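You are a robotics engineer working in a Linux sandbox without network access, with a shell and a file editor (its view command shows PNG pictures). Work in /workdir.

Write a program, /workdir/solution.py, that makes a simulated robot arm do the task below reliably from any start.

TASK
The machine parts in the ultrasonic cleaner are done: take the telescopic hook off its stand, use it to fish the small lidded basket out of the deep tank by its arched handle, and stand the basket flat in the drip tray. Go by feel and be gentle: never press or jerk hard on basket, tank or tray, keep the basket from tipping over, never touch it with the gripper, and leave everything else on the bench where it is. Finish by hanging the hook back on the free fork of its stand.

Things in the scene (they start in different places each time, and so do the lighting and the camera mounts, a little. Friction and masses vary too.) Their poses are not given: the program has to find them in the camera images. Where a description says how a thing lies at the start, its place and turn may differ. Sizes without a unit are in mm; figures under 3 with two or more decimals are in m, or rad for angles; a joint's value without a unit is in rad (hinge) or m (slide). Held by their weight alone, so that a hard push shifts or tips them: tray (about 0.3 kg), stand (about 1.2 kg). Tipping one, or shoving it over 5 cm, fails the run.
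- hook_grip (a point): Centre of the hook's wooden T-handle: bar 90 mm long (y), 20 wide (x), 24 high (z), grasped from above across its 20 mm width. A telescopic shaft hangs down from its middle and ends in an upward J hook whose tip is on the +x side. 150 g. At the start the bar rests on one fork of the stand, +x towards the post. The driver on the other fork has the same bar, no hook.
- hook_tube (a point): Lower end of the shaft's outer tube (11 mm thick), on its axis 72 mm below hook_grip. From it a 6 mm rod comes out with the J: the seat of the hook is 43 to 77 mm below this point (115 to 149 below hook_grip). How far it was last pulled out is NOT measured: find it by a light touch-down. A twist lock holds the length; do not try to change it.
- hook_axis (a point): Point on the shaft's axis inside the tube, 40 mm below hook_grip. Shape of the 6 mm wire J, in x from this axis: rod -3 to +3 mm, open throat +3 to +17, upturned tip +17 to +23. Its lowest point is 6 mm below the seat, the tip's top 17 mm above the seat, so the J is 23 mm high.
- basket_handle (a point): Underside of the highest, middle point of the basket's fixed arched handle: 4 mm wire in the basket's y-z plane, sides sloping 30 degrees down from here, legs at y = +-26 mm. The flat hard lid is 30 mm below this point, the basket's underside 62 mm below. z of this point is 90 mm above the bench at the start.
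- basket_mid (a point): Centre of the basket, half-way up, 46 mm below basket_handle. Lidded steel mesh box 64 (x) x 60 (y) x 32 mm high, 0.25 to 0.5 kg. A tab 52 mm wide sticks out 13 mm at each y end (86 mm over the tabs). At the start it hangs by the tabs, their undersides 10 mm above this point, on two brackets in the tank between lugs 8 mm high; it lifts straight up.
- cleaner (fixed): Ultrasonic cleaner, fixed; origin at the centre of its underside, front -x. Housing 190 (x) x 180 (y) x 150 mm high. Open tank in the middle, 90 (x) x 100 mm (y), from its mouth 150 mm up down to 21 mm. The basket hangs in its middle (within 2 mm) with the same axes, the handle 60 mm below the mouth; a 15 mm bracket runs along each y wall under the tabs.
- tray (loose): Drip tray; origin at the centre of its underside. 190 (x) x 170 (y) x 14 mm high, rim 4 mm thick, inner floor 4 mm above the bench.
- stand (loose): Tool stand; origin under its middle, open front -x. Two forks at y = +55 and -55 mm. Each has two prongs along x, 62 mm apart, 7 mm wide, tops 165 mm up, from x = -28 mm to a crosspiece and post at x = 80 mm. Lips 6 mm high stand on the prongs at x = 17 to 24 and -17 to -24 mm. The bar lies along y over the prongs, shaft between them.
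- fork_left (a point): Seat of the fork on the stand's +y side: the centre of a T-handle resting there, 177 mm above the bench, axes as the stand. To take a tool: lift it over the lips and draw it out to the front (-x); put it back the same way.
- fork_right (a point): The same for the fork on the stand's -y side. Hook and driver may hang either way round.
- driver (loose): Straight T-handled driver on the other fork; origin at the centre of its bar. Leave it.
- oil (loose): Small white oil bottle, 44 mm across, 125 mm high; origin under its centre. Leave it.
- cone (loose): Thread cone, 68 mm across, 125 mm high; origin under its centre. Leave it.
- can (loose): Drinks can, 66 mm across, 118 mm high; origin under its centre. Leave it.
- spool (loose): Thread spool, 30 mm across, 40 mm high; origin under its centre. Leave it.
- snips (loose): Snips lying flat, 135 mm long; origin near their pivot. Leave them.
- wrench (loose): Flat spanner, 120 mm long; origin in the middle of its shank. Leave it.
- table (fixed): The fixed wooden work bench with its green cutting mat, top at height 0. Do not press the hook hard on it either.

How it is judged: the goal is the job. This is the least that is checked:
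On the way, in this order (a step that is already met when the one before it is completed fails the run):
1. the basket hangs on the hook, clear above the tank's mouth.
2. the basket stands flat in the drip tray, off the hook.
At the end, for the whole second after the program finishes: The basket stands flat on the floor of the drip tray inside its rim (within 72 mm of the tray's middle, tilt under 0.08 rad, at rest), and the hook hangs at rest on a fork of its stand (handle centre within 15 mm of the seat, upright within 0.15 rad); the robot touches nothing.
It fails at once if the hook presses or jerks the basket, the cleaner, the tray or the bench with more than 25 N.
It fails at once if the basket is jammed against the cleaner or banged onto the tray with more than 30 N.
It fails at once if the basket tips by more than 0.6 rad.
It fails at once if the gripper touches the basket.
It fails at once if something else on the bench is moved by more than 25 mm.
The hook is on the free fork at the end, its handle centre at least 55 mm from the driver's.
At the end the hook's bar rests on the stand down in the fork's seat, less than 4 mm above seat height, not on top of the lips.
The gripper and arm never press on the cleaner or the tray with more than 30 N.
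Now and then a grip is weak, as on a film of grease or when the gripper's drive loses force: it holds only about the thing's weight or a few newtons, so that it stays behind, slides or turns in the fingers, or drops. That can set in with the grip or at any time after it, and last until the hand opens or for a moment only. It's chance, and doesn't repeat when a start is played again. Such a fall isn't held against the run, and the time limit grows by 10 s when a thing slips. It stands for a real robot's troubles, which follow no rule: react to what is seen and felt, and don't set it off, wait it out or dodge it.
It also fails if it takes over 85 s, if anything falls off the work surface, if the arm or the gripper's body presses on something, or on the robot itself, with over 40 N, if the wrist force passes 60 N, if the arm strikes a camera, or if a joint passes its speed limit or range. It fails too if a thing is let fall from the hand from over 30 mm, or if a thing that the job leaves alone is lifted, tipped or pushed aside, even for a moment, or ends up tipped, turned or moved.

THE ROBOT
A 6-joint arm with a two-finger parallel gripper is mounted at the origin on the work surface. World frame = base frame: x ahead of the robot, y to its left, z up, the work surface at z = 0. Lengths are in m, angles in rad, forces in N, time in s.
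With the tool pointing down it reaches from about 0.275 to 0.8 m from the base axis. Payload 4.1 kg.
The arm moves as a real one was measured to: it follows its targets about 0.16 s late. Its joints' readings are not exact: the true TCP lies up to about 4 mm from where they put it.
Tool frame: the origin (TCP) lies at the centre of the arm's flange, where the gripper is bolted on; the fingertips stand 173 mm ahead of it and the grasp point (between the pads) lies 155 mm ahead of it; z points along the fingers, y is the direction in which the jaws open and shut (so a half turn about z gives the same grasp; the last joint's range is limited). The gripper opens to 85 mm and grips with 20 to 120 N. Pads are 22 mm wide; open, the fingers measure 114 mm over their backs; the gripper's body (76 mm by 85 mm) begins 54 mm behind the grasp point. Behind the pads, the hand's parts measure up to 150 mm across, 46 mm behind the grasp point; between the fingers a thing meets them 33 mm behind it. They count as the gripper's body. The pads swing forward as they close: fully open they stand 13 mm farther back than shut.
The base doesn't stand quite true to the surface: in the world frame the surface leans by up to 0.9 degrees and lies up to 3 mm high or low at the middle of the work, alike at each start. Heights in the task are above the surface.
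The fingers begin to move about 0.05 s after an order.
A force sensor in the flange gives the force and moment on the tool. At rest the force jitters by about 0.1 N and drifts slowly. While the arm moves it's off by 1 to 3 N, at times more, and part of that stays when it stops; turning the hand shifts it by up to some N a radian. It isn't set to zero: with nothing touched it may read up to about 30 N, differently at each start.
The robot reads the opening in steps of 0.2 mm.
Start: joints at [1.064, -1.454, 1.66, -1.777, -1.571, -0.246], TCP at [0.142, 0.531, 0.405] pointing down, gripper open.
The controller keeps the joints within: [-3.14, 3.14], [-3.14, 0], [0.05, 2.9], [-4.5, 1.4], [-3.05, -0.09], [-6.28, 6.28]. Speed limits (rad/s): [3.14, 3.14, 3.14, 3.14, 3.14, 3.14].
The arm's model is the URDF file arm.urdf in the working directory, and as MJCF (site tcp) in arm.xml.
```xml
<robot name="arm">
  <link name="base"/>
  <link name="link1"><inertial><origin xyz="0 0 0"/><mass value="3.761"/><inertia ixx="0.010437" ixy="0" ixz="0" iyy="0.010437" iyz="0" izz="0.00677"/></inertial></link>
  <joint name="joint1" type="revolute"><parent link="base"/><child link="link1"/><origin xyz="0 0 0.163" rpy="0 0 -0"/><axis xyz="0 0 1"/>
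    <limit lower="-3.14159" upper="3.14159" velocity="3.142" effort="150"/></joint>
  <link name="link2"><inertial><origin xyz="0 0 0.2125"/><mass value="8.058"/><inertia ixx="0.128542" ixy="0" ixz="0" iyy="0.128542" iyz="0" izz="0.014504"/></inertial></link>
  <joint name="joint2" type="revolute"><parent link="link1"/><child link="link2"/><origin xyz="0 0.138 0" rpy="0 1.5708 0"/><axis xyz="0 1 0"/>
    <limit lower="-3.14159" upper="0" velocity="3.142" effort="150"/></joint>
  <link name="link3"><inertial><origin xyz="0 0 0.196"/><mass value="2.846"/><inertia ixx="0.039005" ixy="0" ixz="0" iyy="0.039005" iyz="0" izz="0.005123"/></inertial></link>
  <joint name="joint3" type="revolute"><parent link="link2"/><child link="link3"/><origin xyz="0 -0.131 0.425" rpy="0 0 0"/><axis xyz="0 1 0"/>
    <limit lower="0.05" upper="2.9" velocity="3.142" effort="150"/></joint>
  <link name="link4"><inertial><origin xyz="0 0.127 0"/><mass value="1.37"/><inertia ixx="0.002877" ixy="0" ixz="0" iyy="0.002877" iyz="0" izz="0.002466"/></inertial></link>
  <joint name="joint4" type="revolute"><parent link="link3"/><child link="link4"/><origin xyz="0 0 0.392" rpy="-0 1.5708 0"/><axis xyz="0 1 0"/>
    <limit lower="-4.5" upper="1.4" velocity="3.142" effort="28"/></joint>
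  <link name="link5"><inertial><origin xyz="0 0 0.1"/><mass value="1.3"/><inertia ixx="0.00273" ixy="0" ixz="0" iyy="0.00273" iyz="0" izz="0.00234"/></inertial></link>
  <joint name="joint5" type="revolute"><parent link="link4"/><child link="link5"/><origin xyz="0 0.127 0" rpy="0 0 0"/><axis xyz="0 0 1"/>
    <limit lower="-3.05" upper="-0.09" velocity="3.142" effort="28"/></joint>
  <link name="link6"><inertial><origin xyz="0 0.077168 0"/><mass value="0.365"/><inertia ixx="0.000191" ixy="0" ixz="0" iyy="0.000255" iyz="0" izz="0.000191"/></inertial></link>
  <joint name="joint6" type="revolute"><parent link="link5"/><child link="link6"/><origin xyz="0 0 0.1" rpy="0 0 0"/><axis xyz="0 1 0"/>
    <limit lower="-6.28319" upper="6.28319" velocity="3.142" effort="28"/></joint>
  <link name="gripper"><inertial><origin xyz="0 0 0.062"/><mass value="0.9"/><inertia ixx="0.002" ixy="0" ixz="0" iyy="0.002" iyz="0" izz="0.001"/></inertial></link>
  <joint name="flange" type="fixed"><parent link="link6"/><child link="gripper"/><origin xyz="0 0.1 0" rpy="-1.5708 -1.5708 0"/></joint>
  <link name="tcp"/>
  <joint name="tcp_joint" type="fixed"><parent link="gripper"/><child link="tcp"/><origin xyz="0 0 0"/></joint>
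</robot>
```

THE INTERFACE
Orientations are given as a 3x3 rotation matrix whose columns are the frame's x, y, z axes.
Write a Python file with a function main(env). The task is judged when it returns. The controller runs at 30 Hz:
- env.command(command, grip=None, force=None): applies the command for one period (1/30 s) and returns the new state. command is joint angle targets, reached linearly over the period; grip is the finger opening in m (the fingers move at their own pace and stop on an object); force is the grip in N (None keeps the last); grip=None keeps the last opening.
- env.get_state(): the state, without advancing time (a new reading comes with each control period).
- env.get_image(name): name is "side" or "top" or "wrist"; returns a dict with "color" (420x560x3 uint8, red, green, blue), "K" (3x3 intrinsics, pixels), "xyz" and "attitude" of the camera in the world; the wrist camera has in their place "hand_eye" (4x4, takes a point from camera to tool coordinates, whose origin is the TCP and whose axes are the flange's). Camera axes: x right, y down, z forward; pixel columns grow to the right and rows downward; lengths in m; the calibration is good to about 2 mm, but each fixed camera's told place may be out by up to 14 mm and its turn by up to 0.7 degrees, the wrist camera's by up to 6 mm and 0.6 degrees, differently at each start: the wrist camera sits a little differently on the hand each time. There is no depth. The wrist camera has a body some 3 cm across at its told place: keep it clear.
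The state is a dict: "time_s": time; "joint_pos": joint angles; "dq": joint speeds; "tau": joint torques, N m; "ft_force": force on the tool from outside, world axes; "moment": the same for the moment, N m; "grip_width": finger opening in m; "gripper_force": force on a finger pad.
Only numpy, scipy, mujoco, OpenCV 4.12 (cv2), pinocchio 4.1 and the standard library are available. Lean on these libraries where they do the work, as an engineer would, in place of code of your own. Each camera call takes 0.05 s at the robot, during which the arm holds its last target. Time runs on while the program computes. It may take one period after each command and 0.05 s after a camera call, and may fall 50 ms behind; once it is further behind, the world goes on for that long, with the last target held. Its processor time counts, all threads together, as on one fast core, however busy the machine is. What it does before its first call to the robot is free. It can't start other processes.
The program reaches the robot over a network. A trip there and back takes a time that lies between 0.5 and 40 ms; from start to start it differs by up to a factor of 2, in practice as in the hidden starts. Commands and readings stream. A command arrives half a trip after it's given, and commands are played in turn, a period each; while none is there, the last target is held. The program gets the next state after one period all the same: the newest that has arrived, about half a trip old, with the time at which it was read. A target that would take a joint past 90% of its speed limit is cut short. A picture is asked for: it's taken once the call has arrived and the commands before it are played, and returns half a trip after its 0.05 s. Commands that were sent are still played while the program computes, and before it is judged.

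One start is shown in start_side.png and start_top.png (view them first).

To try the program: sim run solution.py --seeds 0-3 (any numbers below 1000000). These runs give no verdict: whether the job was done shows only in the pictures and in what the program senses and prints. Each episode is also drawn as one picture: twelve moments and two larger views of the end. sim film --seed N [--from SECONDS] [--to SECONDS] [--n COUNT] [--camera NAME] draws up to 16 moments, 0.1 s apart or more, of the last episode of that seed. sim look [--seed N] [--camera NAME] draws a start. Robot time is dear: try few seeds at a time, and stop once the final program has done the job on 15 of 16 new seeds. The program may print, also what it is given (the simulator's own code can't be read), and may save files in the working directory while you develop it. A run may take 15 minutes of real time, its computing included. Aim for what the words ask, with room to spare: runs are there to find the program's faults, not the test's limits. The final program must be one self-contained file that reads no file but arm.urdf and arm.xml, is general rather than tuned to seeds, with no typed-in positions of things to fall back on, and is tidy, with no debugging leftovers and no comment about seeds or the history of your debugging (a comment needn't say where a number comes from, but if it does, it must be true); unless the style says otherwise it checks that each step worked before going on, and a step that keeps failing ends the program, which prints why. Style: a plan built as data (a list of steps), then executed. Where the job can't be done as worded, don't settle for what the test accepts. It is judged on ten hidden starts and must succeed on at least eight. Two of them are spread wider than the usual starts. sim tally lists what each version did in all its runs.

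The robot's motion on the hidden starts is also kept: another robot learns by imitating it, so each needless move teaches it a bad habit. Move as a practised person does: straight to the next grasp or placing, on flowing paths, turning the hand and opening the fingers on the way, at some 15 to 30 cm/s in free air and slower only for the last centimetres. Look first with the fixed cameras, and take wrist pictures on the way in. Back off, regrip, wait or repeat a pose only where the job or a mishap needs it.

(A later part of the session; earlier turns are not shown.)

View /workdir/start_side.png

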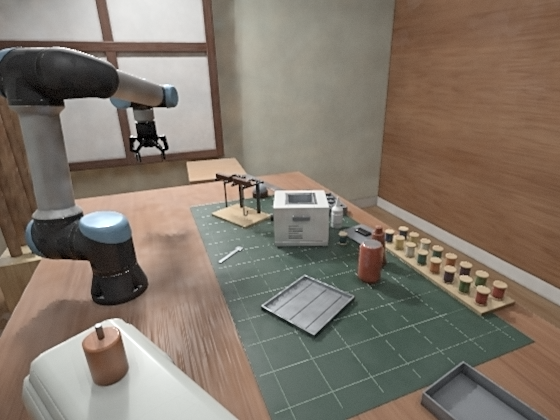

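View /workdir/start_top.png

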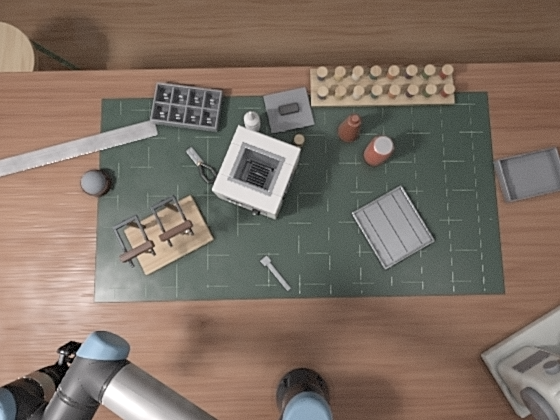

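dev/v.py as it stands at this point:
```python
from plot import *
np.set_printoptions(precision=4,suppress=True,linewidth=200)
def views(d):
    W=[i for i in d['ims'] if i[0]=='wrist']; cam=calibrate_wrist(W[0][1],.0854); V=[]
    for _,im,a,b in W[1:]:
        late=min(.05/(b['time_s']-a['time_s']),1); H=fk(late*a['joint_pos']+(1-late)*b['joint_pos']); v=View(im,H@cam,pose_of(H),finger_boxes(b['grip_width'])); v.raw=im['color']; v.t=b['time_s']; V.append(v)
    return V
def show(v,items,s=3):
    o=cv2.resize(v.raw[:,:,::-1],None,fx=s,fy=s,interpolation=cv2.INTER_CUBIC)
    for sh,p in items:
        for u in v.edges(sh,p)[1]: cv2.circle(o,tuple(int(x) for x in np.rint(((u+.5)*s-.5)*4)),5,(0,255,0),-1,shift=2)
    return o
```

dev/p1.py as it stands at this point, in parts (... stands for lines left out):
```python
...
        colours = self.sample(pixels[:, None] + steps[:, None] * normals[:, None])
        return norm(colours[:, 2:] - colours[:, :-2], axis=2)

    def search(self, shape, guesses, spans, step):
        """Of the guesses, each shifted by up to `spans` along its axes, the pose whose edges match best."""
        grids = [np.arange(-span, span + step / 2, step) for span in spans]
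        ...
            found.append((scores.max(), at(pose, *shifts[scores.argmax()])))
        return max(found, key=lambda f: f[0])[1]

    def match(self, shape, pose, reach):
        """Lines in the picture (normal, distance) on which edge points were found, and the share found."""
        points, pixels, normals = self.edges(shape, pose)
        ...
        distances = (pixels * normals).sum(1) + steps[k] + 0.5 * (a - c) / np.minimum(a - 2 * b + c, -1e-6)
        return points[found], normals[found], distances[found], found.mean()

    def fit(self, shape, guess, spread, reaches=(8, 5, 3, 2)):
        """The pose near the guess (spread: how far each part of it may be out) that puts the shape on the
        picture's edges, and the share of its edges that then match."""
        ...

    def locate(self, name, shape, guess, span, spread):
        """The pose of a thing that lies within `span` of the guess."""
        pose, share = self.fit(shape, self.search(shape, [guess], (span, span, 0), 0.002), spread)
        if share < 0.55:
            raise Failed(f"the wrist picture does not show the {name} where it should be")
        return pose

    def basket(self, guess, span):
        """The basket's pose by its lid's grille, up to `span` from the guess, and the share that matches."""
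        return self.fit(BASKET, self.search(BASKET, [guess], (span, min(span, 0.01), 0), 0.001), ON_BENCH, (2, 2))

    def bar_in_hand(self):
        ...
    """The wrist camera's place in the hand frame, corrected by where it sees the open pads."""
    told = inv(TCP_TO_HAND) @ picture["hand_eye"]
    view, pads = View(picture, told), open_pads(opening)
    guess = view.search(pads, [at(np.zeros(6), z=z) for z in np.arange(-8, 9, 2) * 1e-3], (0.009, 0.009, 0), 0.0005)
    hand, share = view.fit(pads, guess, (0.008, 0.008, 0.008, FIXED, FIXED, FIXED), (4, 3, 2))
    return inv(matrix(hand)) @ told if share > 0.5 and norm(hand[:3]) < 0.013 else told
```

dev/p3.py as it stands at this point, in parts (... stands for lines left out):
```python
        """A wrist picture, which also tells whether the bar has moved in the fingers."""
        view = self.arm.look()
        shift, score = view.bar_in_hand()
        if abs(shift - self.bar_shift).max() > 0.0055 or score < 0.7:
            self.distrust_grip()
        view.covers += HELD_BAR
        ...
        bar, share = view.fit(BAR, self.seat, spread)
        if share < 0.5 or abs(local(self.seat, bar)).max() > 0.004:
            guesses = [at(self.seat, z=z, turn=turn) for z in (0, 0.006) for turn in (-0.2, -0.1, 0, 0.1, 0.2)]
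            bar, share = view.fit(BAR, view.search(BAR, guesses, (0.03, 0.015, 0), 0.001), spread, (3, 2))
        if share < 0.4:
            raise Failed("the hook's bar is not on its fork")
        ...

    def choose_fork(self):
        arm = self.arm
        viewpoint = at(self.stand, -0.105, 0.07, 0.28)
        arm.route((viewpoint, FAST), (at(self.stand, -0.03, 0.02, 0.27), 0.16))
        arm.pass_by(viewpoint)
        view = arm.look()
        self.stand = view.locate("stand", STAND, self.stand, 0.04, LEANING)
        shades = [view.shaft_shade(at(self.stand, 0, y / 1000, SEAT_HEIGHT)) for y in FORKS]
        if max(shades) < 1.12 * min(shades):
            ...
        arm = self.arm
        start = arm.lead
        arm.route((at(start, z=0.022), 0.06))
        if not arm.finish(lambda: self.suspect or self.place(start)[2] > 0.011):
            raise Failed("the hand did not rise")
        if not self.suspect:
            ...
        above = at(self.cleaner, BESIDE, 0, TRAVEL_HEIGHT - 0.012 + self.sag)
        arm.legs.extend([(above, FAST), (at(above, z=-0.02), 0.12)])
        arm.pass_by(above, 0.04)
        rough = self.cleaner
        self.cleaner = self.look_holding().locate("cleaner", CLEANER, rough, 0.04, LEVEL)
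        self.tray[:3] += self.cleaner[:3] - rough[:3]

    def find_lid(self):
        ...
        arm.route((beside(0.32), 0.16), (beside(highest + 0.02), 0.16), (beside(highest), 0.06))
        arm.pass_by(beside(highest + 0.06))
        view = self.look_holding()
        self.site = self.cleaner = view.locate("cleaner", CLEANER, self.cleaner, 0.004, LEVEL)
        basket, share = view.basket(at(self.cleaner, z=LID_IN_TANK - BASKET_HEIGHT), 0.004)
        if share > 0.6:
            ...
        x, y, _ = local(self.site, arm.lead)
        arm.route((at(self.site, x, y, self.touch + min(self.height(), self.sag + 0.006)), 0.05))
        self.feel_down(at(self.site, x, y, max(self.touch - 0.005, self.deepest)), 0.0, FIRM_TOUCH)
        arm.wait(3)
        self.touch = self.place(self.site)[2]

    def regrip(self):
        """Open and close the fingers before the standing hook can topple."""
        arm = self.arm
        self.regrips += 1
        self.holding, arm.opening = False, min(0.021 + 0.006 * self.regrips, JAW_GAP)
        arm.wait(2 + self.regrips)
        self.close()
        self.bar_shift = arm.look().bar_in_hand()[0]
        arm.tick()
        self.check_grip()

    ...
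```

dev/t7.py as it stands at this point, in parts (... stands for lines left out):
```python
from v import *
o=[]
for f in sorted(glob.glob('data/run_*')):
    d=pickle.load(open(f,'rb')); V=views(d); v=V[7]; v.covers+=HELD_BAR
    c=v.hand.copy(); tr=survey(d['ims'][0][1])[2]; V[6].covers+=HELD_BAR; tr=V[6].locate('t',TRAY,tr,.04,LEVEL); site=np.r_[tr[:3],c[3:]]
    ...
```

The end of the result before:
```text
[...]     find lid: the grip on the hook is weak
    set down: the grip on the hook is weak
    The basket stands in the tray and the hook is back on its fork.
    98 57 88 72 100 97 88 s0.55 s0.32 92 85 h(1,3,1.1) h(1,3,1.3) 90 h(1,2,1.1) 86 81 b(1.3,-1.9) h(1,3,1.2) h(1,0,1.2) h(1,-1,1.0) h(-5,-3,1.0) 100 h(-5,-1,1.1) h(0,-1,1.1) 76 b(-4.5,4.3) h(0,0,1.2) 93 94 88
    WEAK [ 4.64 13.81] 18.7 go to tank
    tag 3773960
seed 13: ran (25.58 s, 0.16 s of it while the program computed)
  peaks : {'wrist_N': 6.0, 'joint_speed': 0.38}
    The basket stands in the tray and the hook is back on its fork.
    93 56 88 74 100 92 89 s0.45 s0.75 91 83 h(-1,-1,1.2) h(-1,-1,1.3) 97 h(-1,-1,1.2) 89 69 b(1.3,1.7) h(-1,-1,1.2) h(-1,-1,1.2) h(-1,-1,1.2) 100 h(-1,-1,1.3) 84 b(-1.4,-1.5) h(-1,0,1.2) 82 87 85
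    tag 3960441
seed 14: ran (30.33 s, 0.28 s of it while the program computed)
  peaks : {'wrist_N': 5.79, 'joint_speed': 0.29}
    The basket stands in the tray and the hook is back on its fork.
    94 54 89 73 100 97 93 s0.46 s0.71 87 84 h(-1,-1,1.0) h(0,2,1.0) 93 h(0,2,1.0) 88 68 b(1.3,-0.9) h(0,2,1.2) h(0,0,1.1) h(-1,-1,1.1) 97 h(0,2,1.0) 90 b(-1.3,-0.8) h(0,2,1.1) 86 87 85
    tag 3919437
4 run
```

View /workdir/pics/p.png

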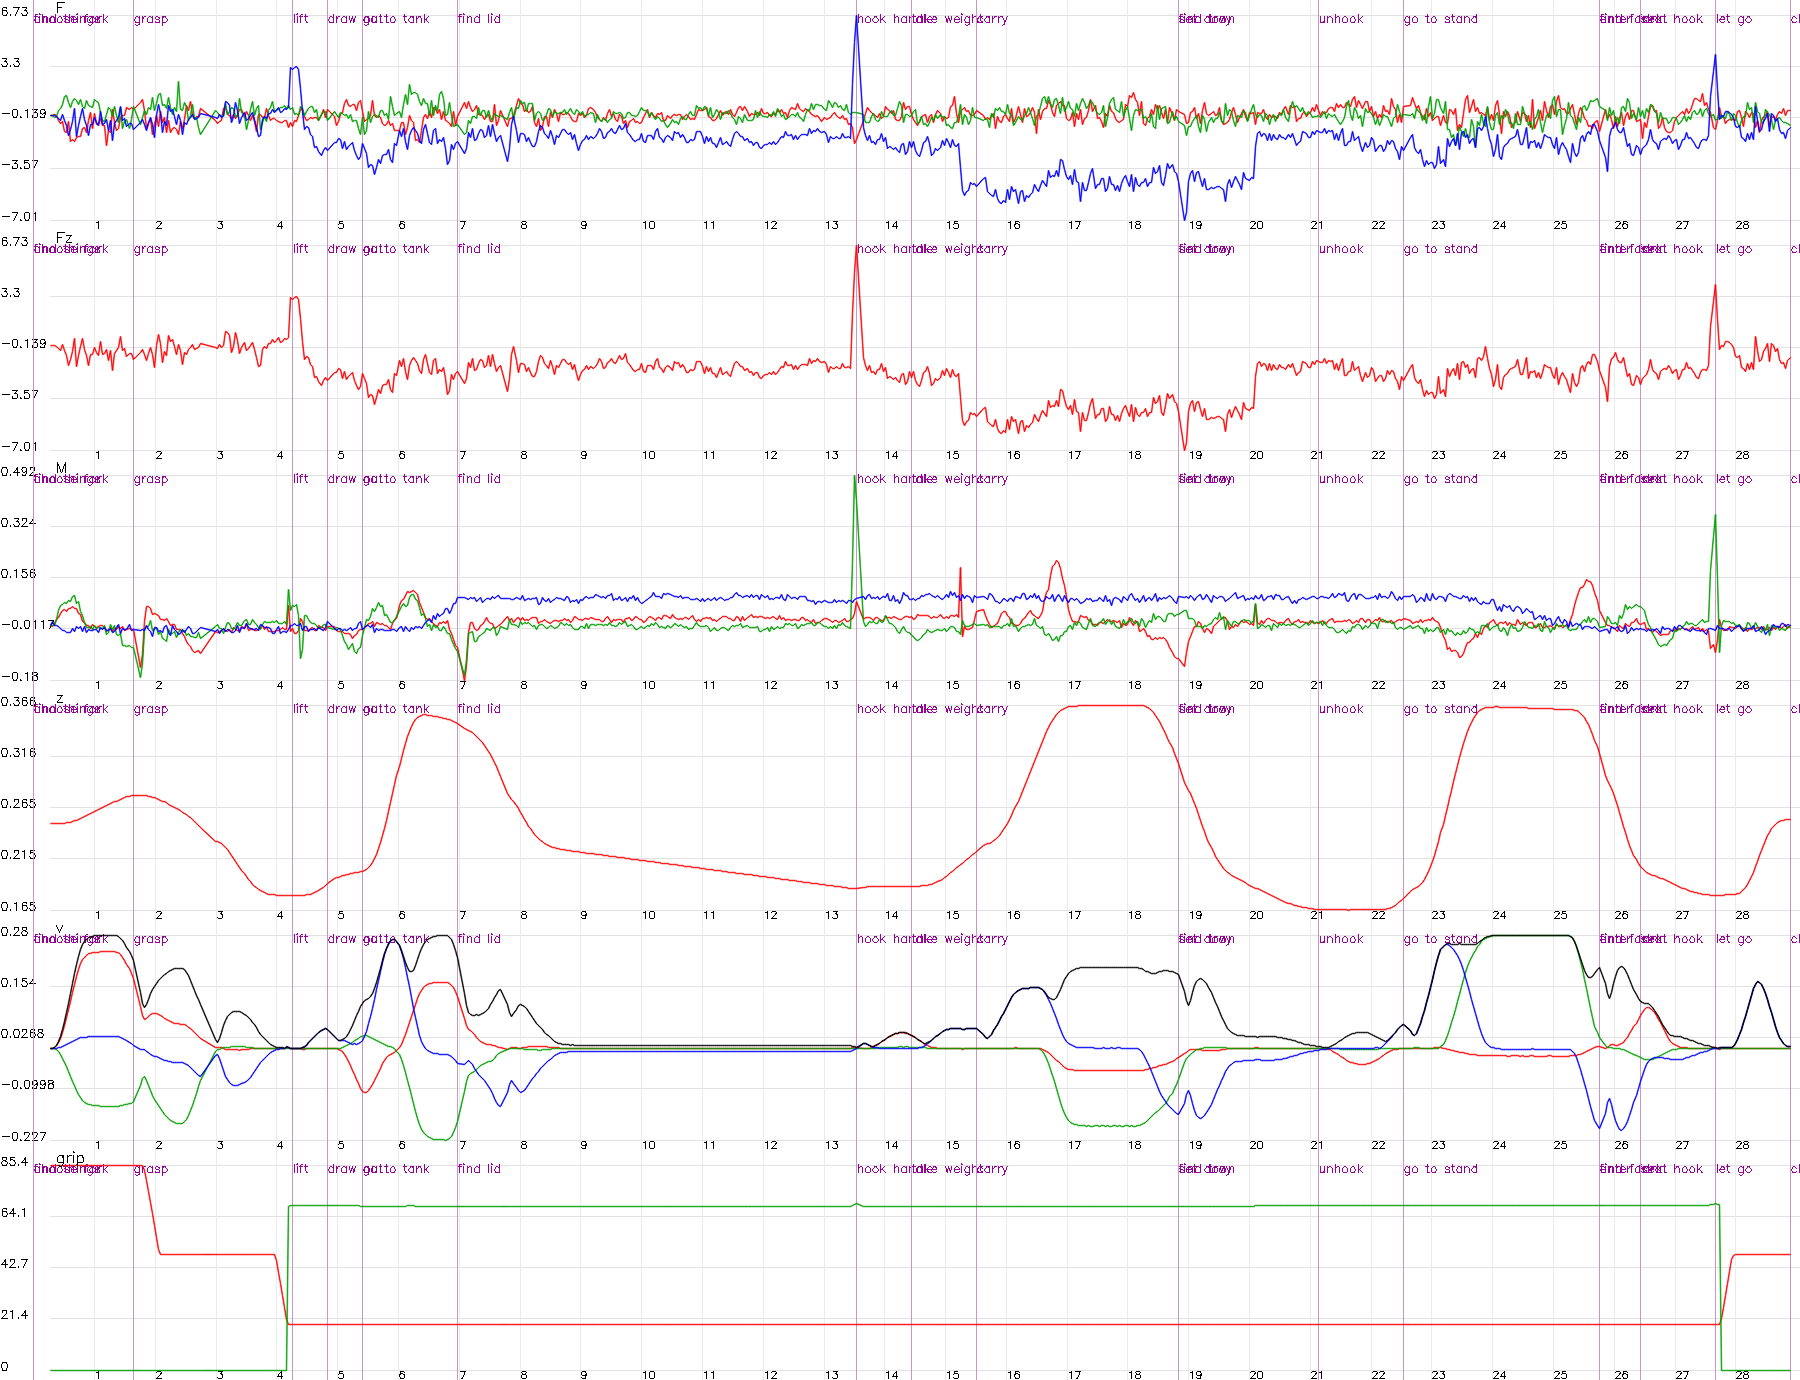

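```bash
cd /workdir; python dev/plot.py 3773960; cp pics/w.png pics/w12.png; cat > dev/t7.py <<'E'
from v import *
d=load(3644680); V=views(d); c,s,t=survey(d['ims'][0][1]); o=[]
for v in V[:2]:
    S=v.locate('s',STAND,s,.04,LEANING); print(local(S,v.hand),v.hand[3]-S[3]); o.append(show(v,[(STAND,S)],2))
v=V[4]; v.covers+=HELD_BAR; g=v.search(CLEANER,[c],(.04,.04,0),.002); C,q=v.fit(CLEANER,g,LEVEL); print(c,g,C,q,local(C,v.hand)); o.append(show(v,[(CLEANER,C)],2))
v=V[5]; v.covers+=HELD_BAR; C,q=v.fit(CLEANER,C,LEVEL); print(C,q);b,q=v.basket(at(C,z=.028),.004); o.append(show(v,[(CLEANER,C),(BASKET,b)],2))
cv2.imwrite('pics/z.png',np.vstack([np.hstack(o[:2]),np.hstack(o[2:])]))
E
python dev/t7.py
```

View /workdir/pics/p.png

View /workdir/pics/z.png

View /workdir/pics/w12.png

```text
[-0.1347  0.0642  0.2736] 0.013322114361118909
[-0.1059  0.0512  0.2734] 0.016520786341617105
[ 0.4187  0.0817  0.      0.0394 -0.      0.    ] [ 0.4366  0.0864  0.      0.0394 -0.      0.    ] [ 0.4361  0.0872  0.0071  0.0235 -0.0001 -0.0005] 0.5695067264573991 [-0.0327  0.0232  0.3411]
[ 0.4371  0.086   0.0035  0.0256 -0.0009 -0.0004] 0.6283185840707964
```

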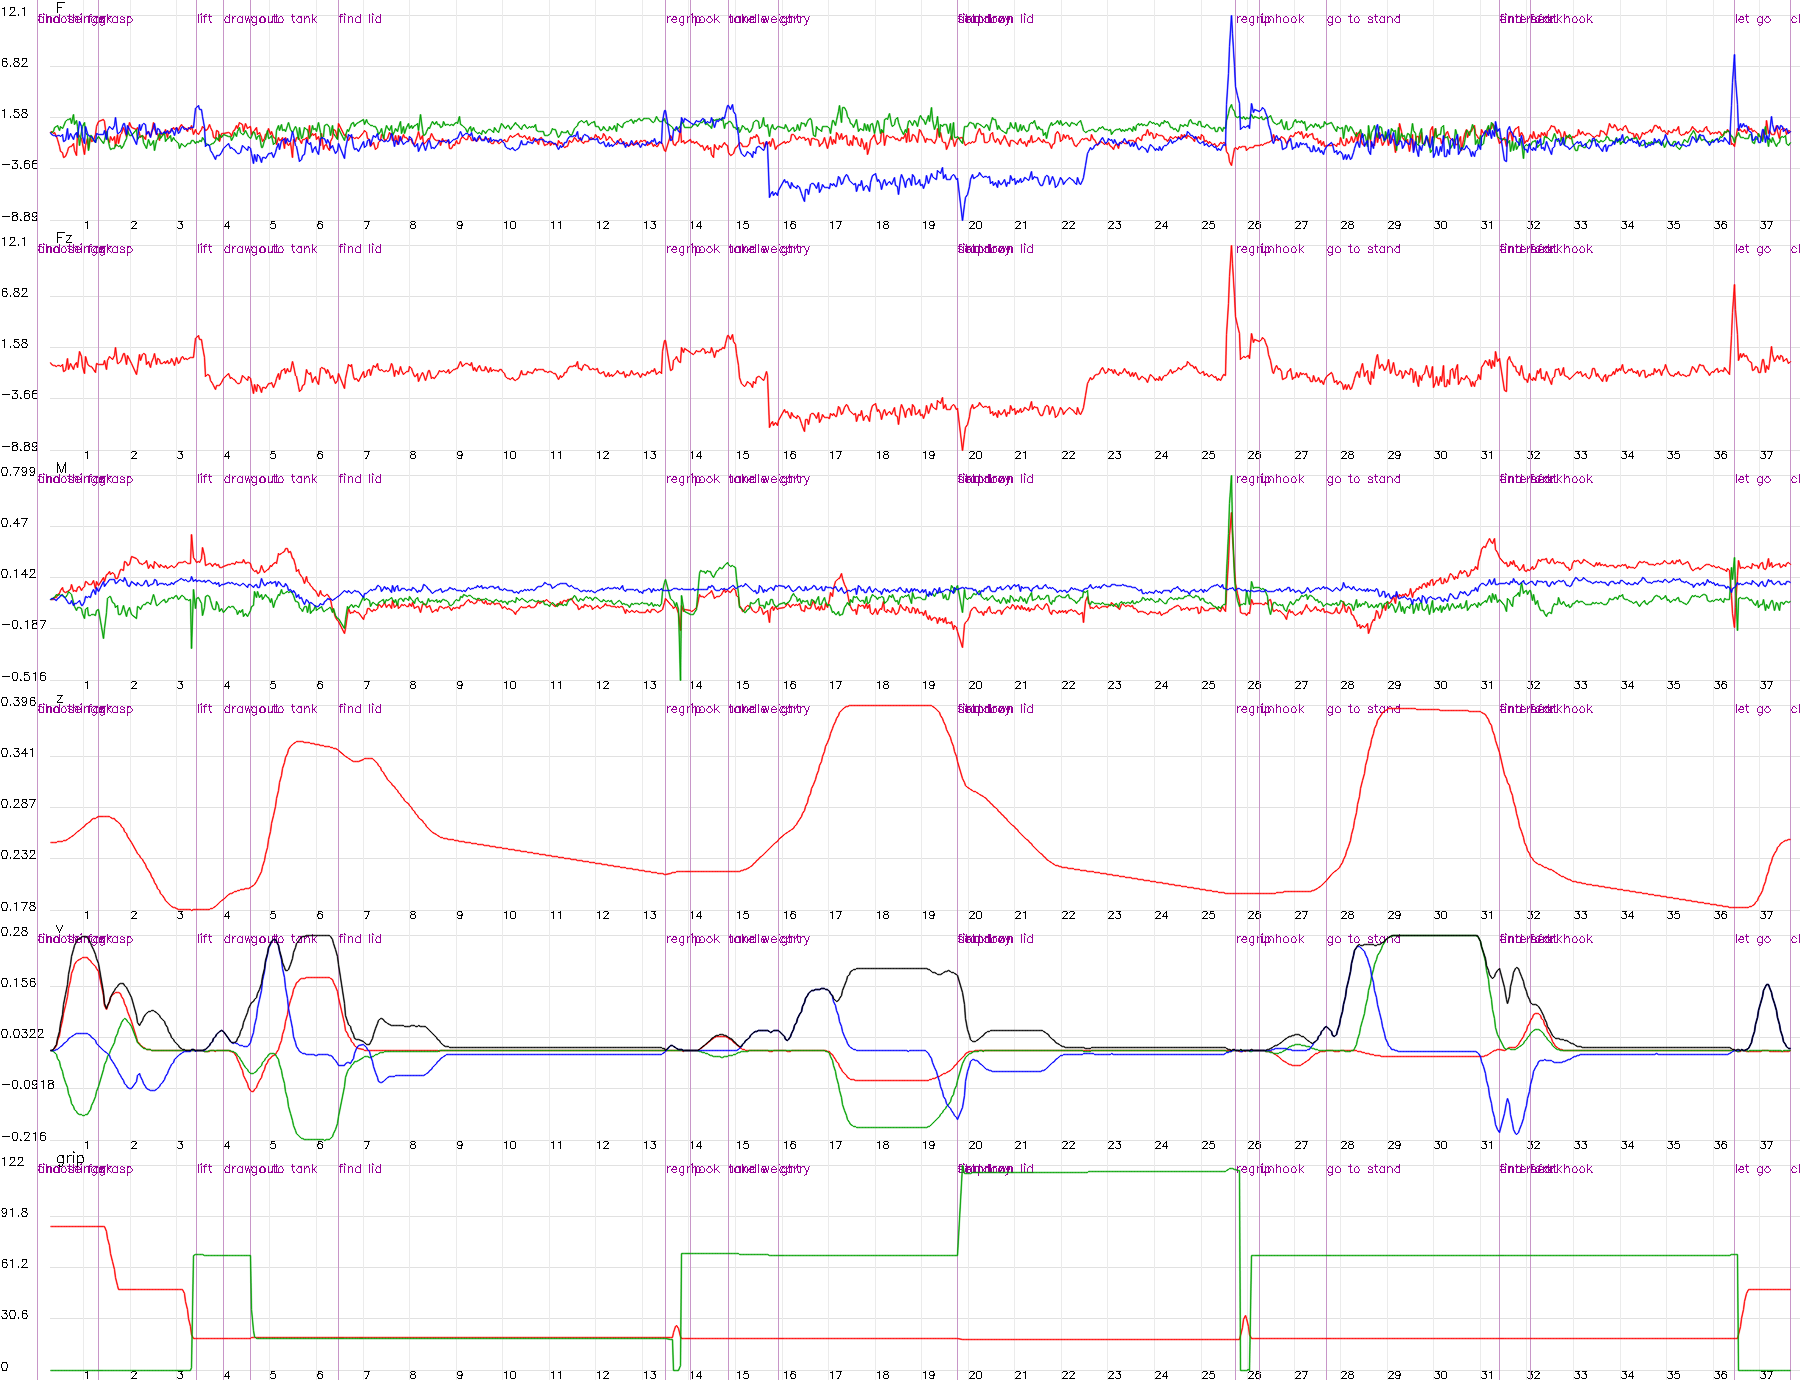

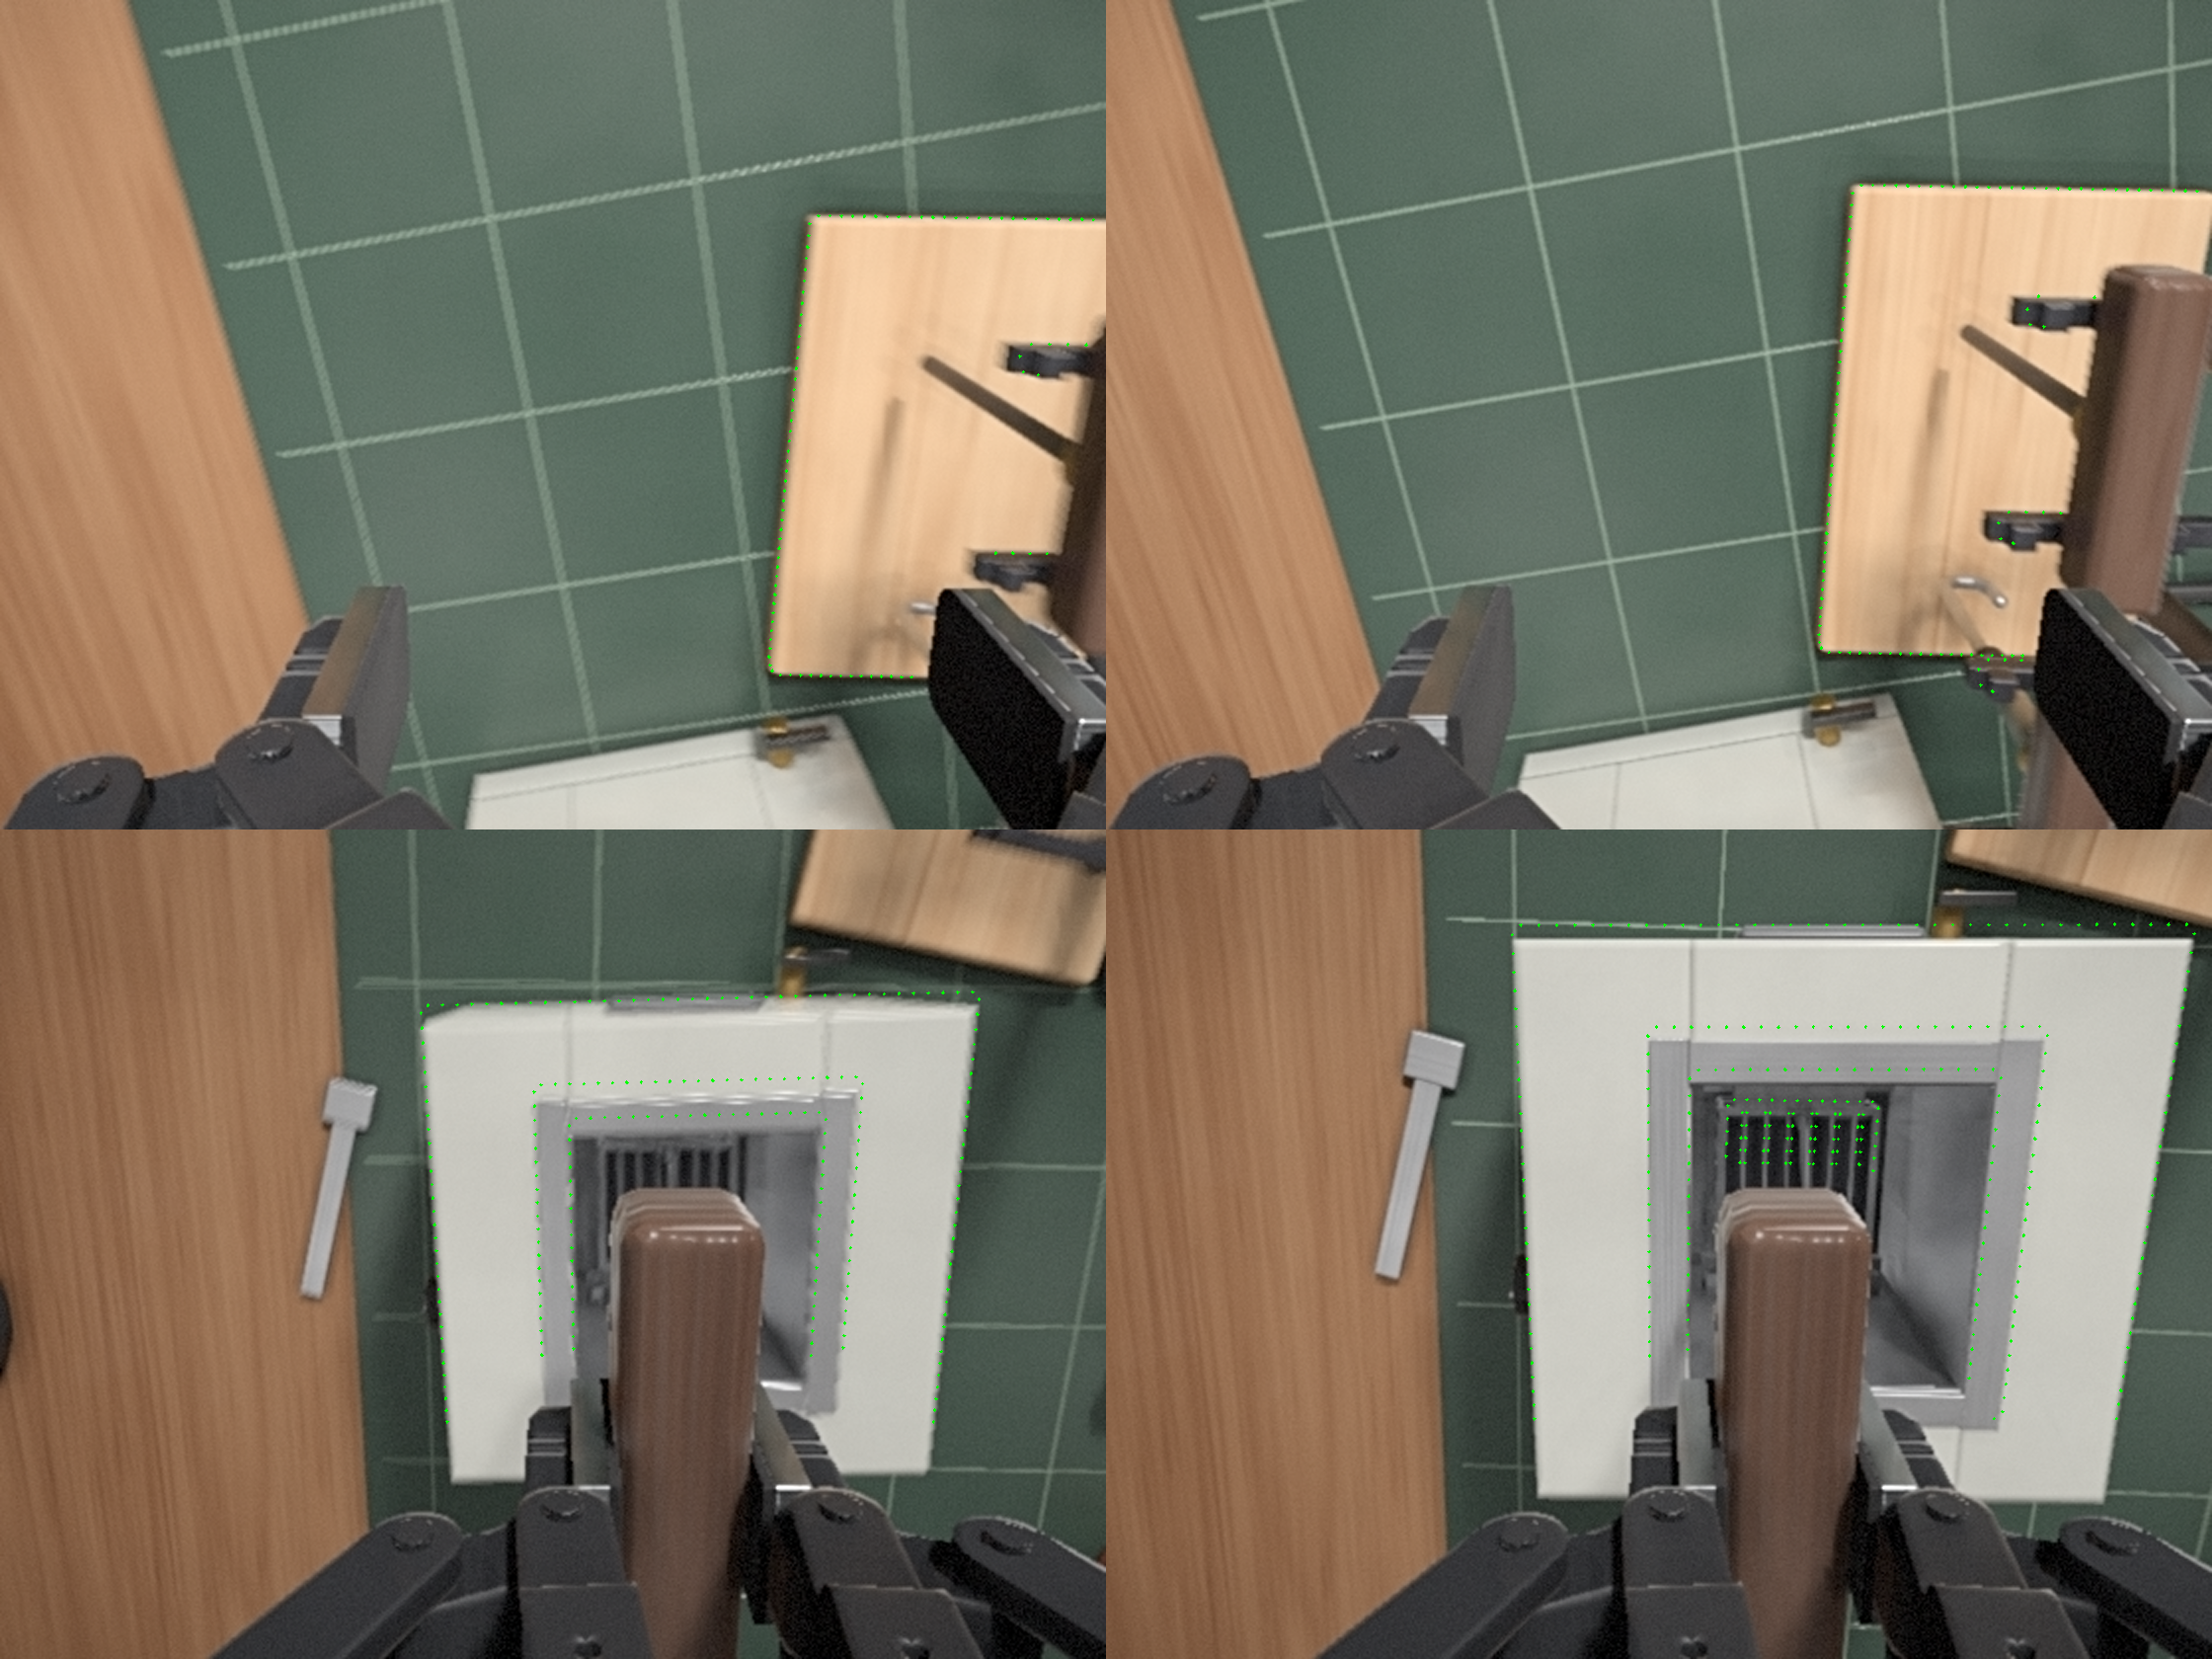

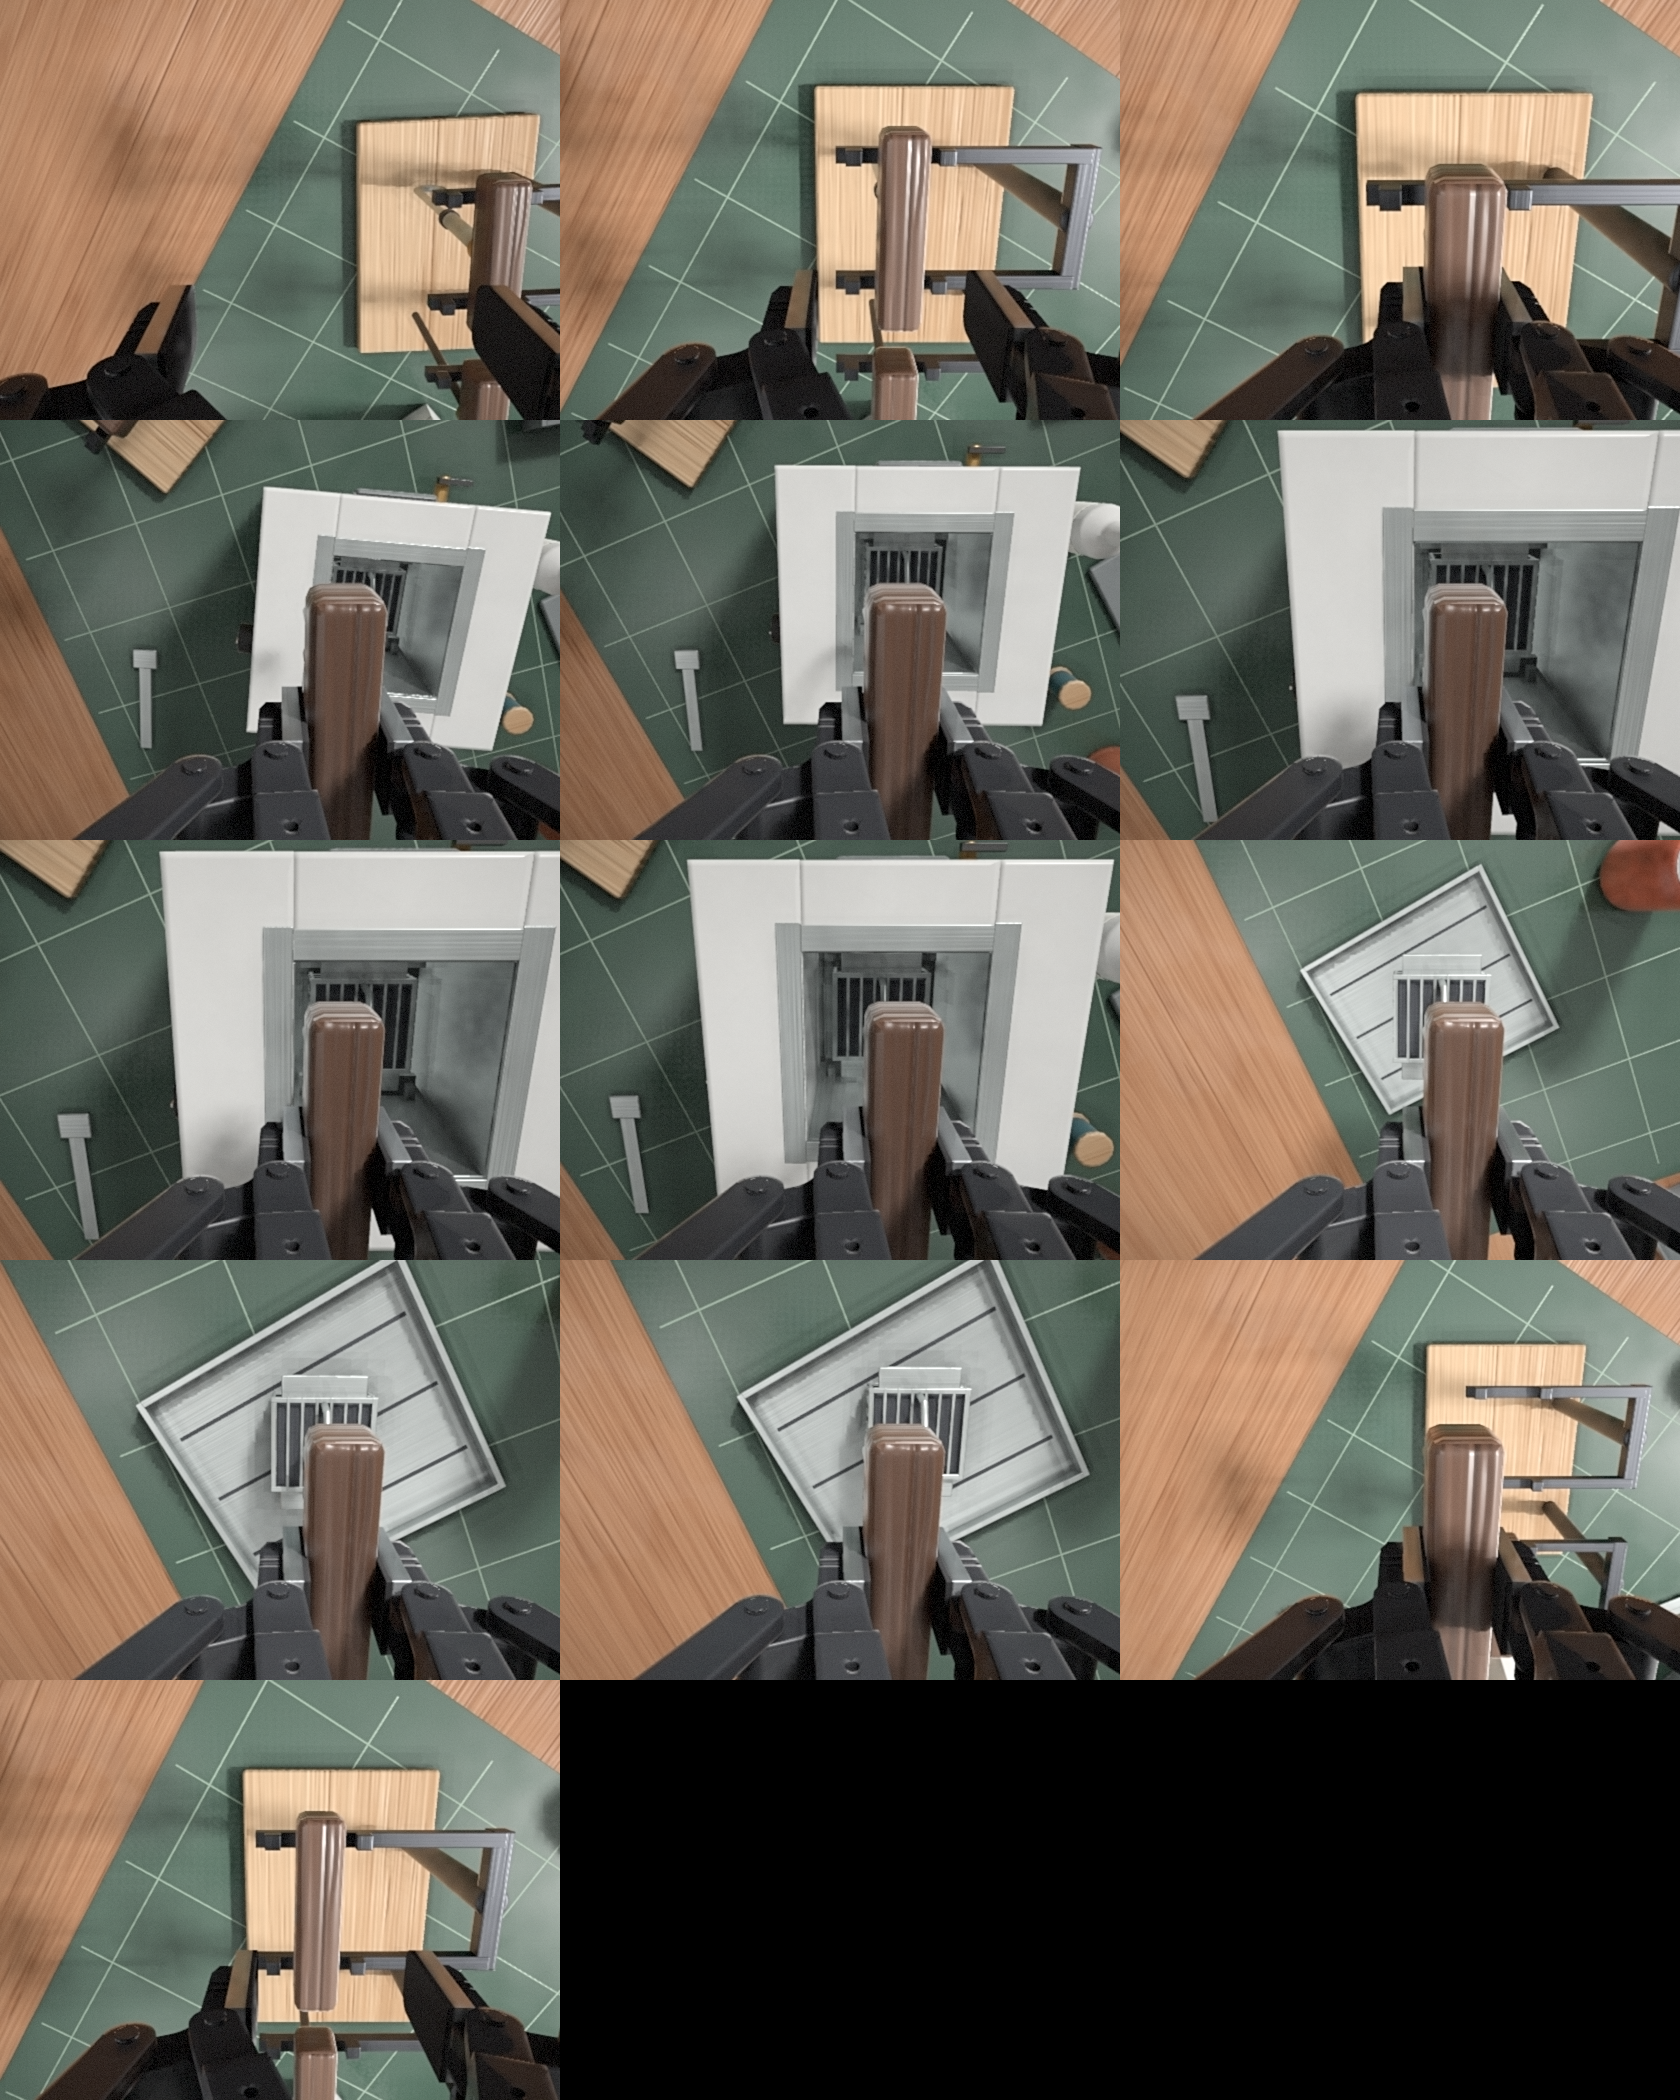

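```bash
cd /workdir; cat > dev/ed.py <<'E'
class Ed:
    def __init__(s,f): s.f=f; s.s=open(f).read()
    def rep(s,a,b):
        assert s.s.count(a)==1,(a,s.s.count(a)); s.s=s.s.replace(a,b); s.save()
    def between(s,a,b,new):
        i=s.s.index(a); j=s.s.index(b,i); s.s=s.s[:i]+new+s.s[j:]; s.save()
    def save(s): open(s.f,'w').write(s.s)
E
python - <<'E'
import sys; sys.path.insert(0,'dev'); from ed import Ed
e=Ed('dev/p1.py')
e.between("    def search(self","    def match(self",'''    def search(self, shape, guesses, spans, steps):
        """Of the guesses, each shifted by up to `spans` along its axes, the pose whose edges match best."""
        grids = [np.arange(-span, span + step / 2, step) for span, step in zip(spans, steps)]
        shifts = np.stack(np.meshgrid(*grids), -1).reshape(-1, 3)
        found = []
        for pose in guesses:
            points, pixels, normals = self.edges(shape, pose)
            gain = np.stack([((self.project(pose, points + 1e-3 * axis) - pixels) * normals).sum(1) * 1e3
                             for axis in np.eye(3)], 1)
            reach = int((abs(gain) @ spans).max()) + 2
            strength = self.contrast(pixels, normals, reach) ** 2
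            strength = cv2.blur(strength / (strength + 3), (3, 1))
            columns = (gain.astype(np.float32) @ shifts.T.astype(np.float32) + (reach + 0.5)).astype(np.int32)
            columns += np.arange(len(points), dtype=np.int32)[:, None] * strength.shape[1]
            scores = strength.take(columns).mean(0)
            found.append((scores.max(), at(pose, *shifts[scores.argmax()])))
        return max(found, key=lambda f: f[0])[1]

''')
e.rep("self.search(shape, [guess], (span, span, 0), 0.002), spread)\n        if share < 0.55:","self.search(shape, [guess], (span, span, 0.004), (0.002, 0.002, 0.004)), spread)\n        if share < 0.6:")
e.rep("reaches=(8, 5, 3, 2)","reaches=(6, 3, 2)")
e.rep("return self.fit(BASKET, self.search(BASKET, [guess], (span, min(span, 0.01), 0), 0.001), ON_BENCH, (2, 2))","guess = self.search(BASKET, [guess], (span, min(span, 0.01), 0), [0.001] * 3)\n        return self.fit(BASKET, guess, ON_BENCH, (2, 2))")
e.rep("(0.009, 0.009, 0), 0.0005)","(0.009, 0.009, 0), [0.0005] * 3)")
e=Ed('dev/p3.py')
e.rep("(0.03, 0.015, 0), 0.001)","(0.03, 0.015, 0), [0.001] * 3)")
e.rep("abs(shift - self.bar_shift).max() > 0.0055","abs(shift - self.bar_shift).max() > 0.0075")
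e.rep("at(self.stand, -0.105, 0.07, 0.28)","at(self.stand, -0.09, 0.07, 0.28)")
e.rep("self.stand, 0.04, LEANING","self.stand, 0.036, LEANING")
e.rep('''        rough = self.cleaner
''','''        rough = np.r_[self.cleaner[:2], self.stand[2], self.cleaner[3:]]
''')
e.rep("rough, 0.04, LEVEL)\n        self.tray[:3] += self.cleaner[:3] - rough[:3]","rough, 0.036, LEVEL)\n        self.tray[:3] = *(self.tray + self.cleaner - rough)[:2], self.cleaner[2]")
e.rep("self.cleaner, 0.004, LEVEL","self.cleaner, 0.012, LEVEL")
e.rep("        arm.wait(3)\n        self.touch = self.place(self.site)[2]\n","        arm.wait(3)\n        self.touch = self.place(self.site)[2]\n")
e.rep('''        self.bar_shift = arm.look().bar_in_hand()[0]
''','''        self.touch = self.place(self.site)[2]
        self.bar_shift = arm.look().bar_in_hand()[0]
        self.sag = np.clip(0.008 - 2 * self.bar_shift[1], 0.008, MOST_SAG)
''')
e.rep("arm.finish(lambda: self.suspect or self.place(start)[2] > 0.011)","arm.finish(lambda: self.suspect or self.place(start)[2] > 0.012)")
E
cat > dev/t7.py <<'E'
from v import *
import time
for f in sorted(glob.glob('data/run_*')+glob.glob('old/run_*')):
    d=pickle.load(open(f,'rb')); V=views(d); c,s,t=survey(d['ims'][0][1]); r=[]
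    def T(v,sh,g,sp,L):
        t0=time.process_time(); p,q=v.fit(sh,v.search(sh,[g],(sp,sp,.004),(.002,.002,.004)),L); r.append(f'{q:.2f}/{(time.process_time()-t0)*1e3:.0f}ms'); return p
    if '3644680' in f: V=V[1:]
    s1=T(V[0],STAND,s,.036,LEANING); sh=[V[0].shaft_shade(at(s1,0,y,.177)) for y in (.055,-.055)]; s2=T(V[1],STAND,s1,.012,LEANING)
    for v in V[2:]: v.covers+=HELD_BAR
    c[2]=s2[2]; c1=T(V[3],CLEANER,c,.036,LEVEL); c2=T(V[4],CLEANER,c1,.012,LEVEL); b,q=V[4].basket(at(c2,z=.028),.004)
    print(f[-11:-4],*r,f'{max(sh)/min(sh):.2f}',np.round(local(at(s2,z=.177),at(s1,z=.177))*1e3,1),np.round(local(c2,c1)*1e3,1),np.round(local(c2,b)[:2]*1e3,1),round(q,2),np.round(c2[2]*1e3,1))
E
python dev/t7.py
```

```text
3644680 0.94/110ms 0.71/96ms 0.57/97ms 0.86/93ms 1.97 [-0.5  0.6 -0.3] [-0.9  5.   3.8] [ 0.5 -2. ] 0.72 3.4
3773960 0.88/116ms 0.93/82ms 0.90/95ms 0.87/64ms 1.74 [-0.  -1.2 -1.5] [-0.  -0.6 -0.1] [ 1.3 -1.9] 0.81 6.1
3919437 0.96/111ms 0.89/96ms 0.93/77ms 0.88/50ms 1.56 [ 1.9 -1.4 -0.8] [-1.1  0.9  1.8] [ 1.3 -0.9] 0.69 5.0
3960441 0.90/60ms 0.91/80ms 0.97/63ms 0.89/50ms 1.69 [ 2.4  0.3 -0.3] [0.3 0.  2.2] [1.  1.7] 0.84 5.5
3527147 0.98/70ms 0.95/96ms 0.98/67ms 0.98/62ms 1.56 [ 1.4 -0.4  1.6] [ 0.1 -0.5  0.1] [1.8 0.6] 0.7 5.9
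3578224 0.88/68ms 0.91/81ms 0.97/64ms 0.87/48ms 1.54 [ 1.7 -0.6 -0.8] [-0.3  1.2  0.5] [ 1.5 -1.7] 0.71 5.7
3605196 0.90/97ms 0.93/98ms 1.00/80ms 0.99/49ms 1.45 [3.7 0.5 0.9] [-0.2 -0.4  0.1] [ 1.2 -1.2] 0.73 5.7
3720071 0.91/88ms 0.96/95ms 0.98/81ms 0.87/77ms 1.77 [ 0.5 -1.4 -1.4] [-0.5  0.8  1.7] [ 2.  -1.4] 0.72 4.5
3761546 0.94/71ms 0.89/115ms 0.96/108ms 0.94/50ms 2.01 [ 2.5 -0.9  2.6] [0.2 0.3 1.2] [0.3 0.8] 0.7 5.5
3773397 0.93/97ms 0.83/111ms 0.81/79ms 0.88/66ms 1.61 [ 3.6 -0.1 -0.4] [0.3 0.2 0.3] [-0.3 -2.2] 0.69 5.8
3882588 0.89/75ms 0.94/77ms 0.99/79ms 0.98/34ms 2.05 [ 0.1 -0.7 -0.7] [-0.4  0.3  0.4] [ 1.5 -1.2] 0.76 6.2
3937314 0.96/78ms 0.93/83ms 0.97/76ms 0.96/50ms 2.44 [-0.8  0.6  2.5] [ 0.  -0.3  1.2] [ 0.3 -2. ] 0.72 6.0
3955724 0.96/82ms 0.90/108ms 0.97/79ms 0.96/50ms 1.78 [ 3.5 -0.9  0.3] [-0.6  0.6  1.7] [ 1.6 -0.3] 0.75 4.2
3992960 0.89/93ms 0.89/110ms 0.95/79ms 0.88/49ms 1.58 [ 3.3 -1.1 -0.7] [-0.7  0.6  0.6] [-0.3 -2.8] 0.76 6.0
```

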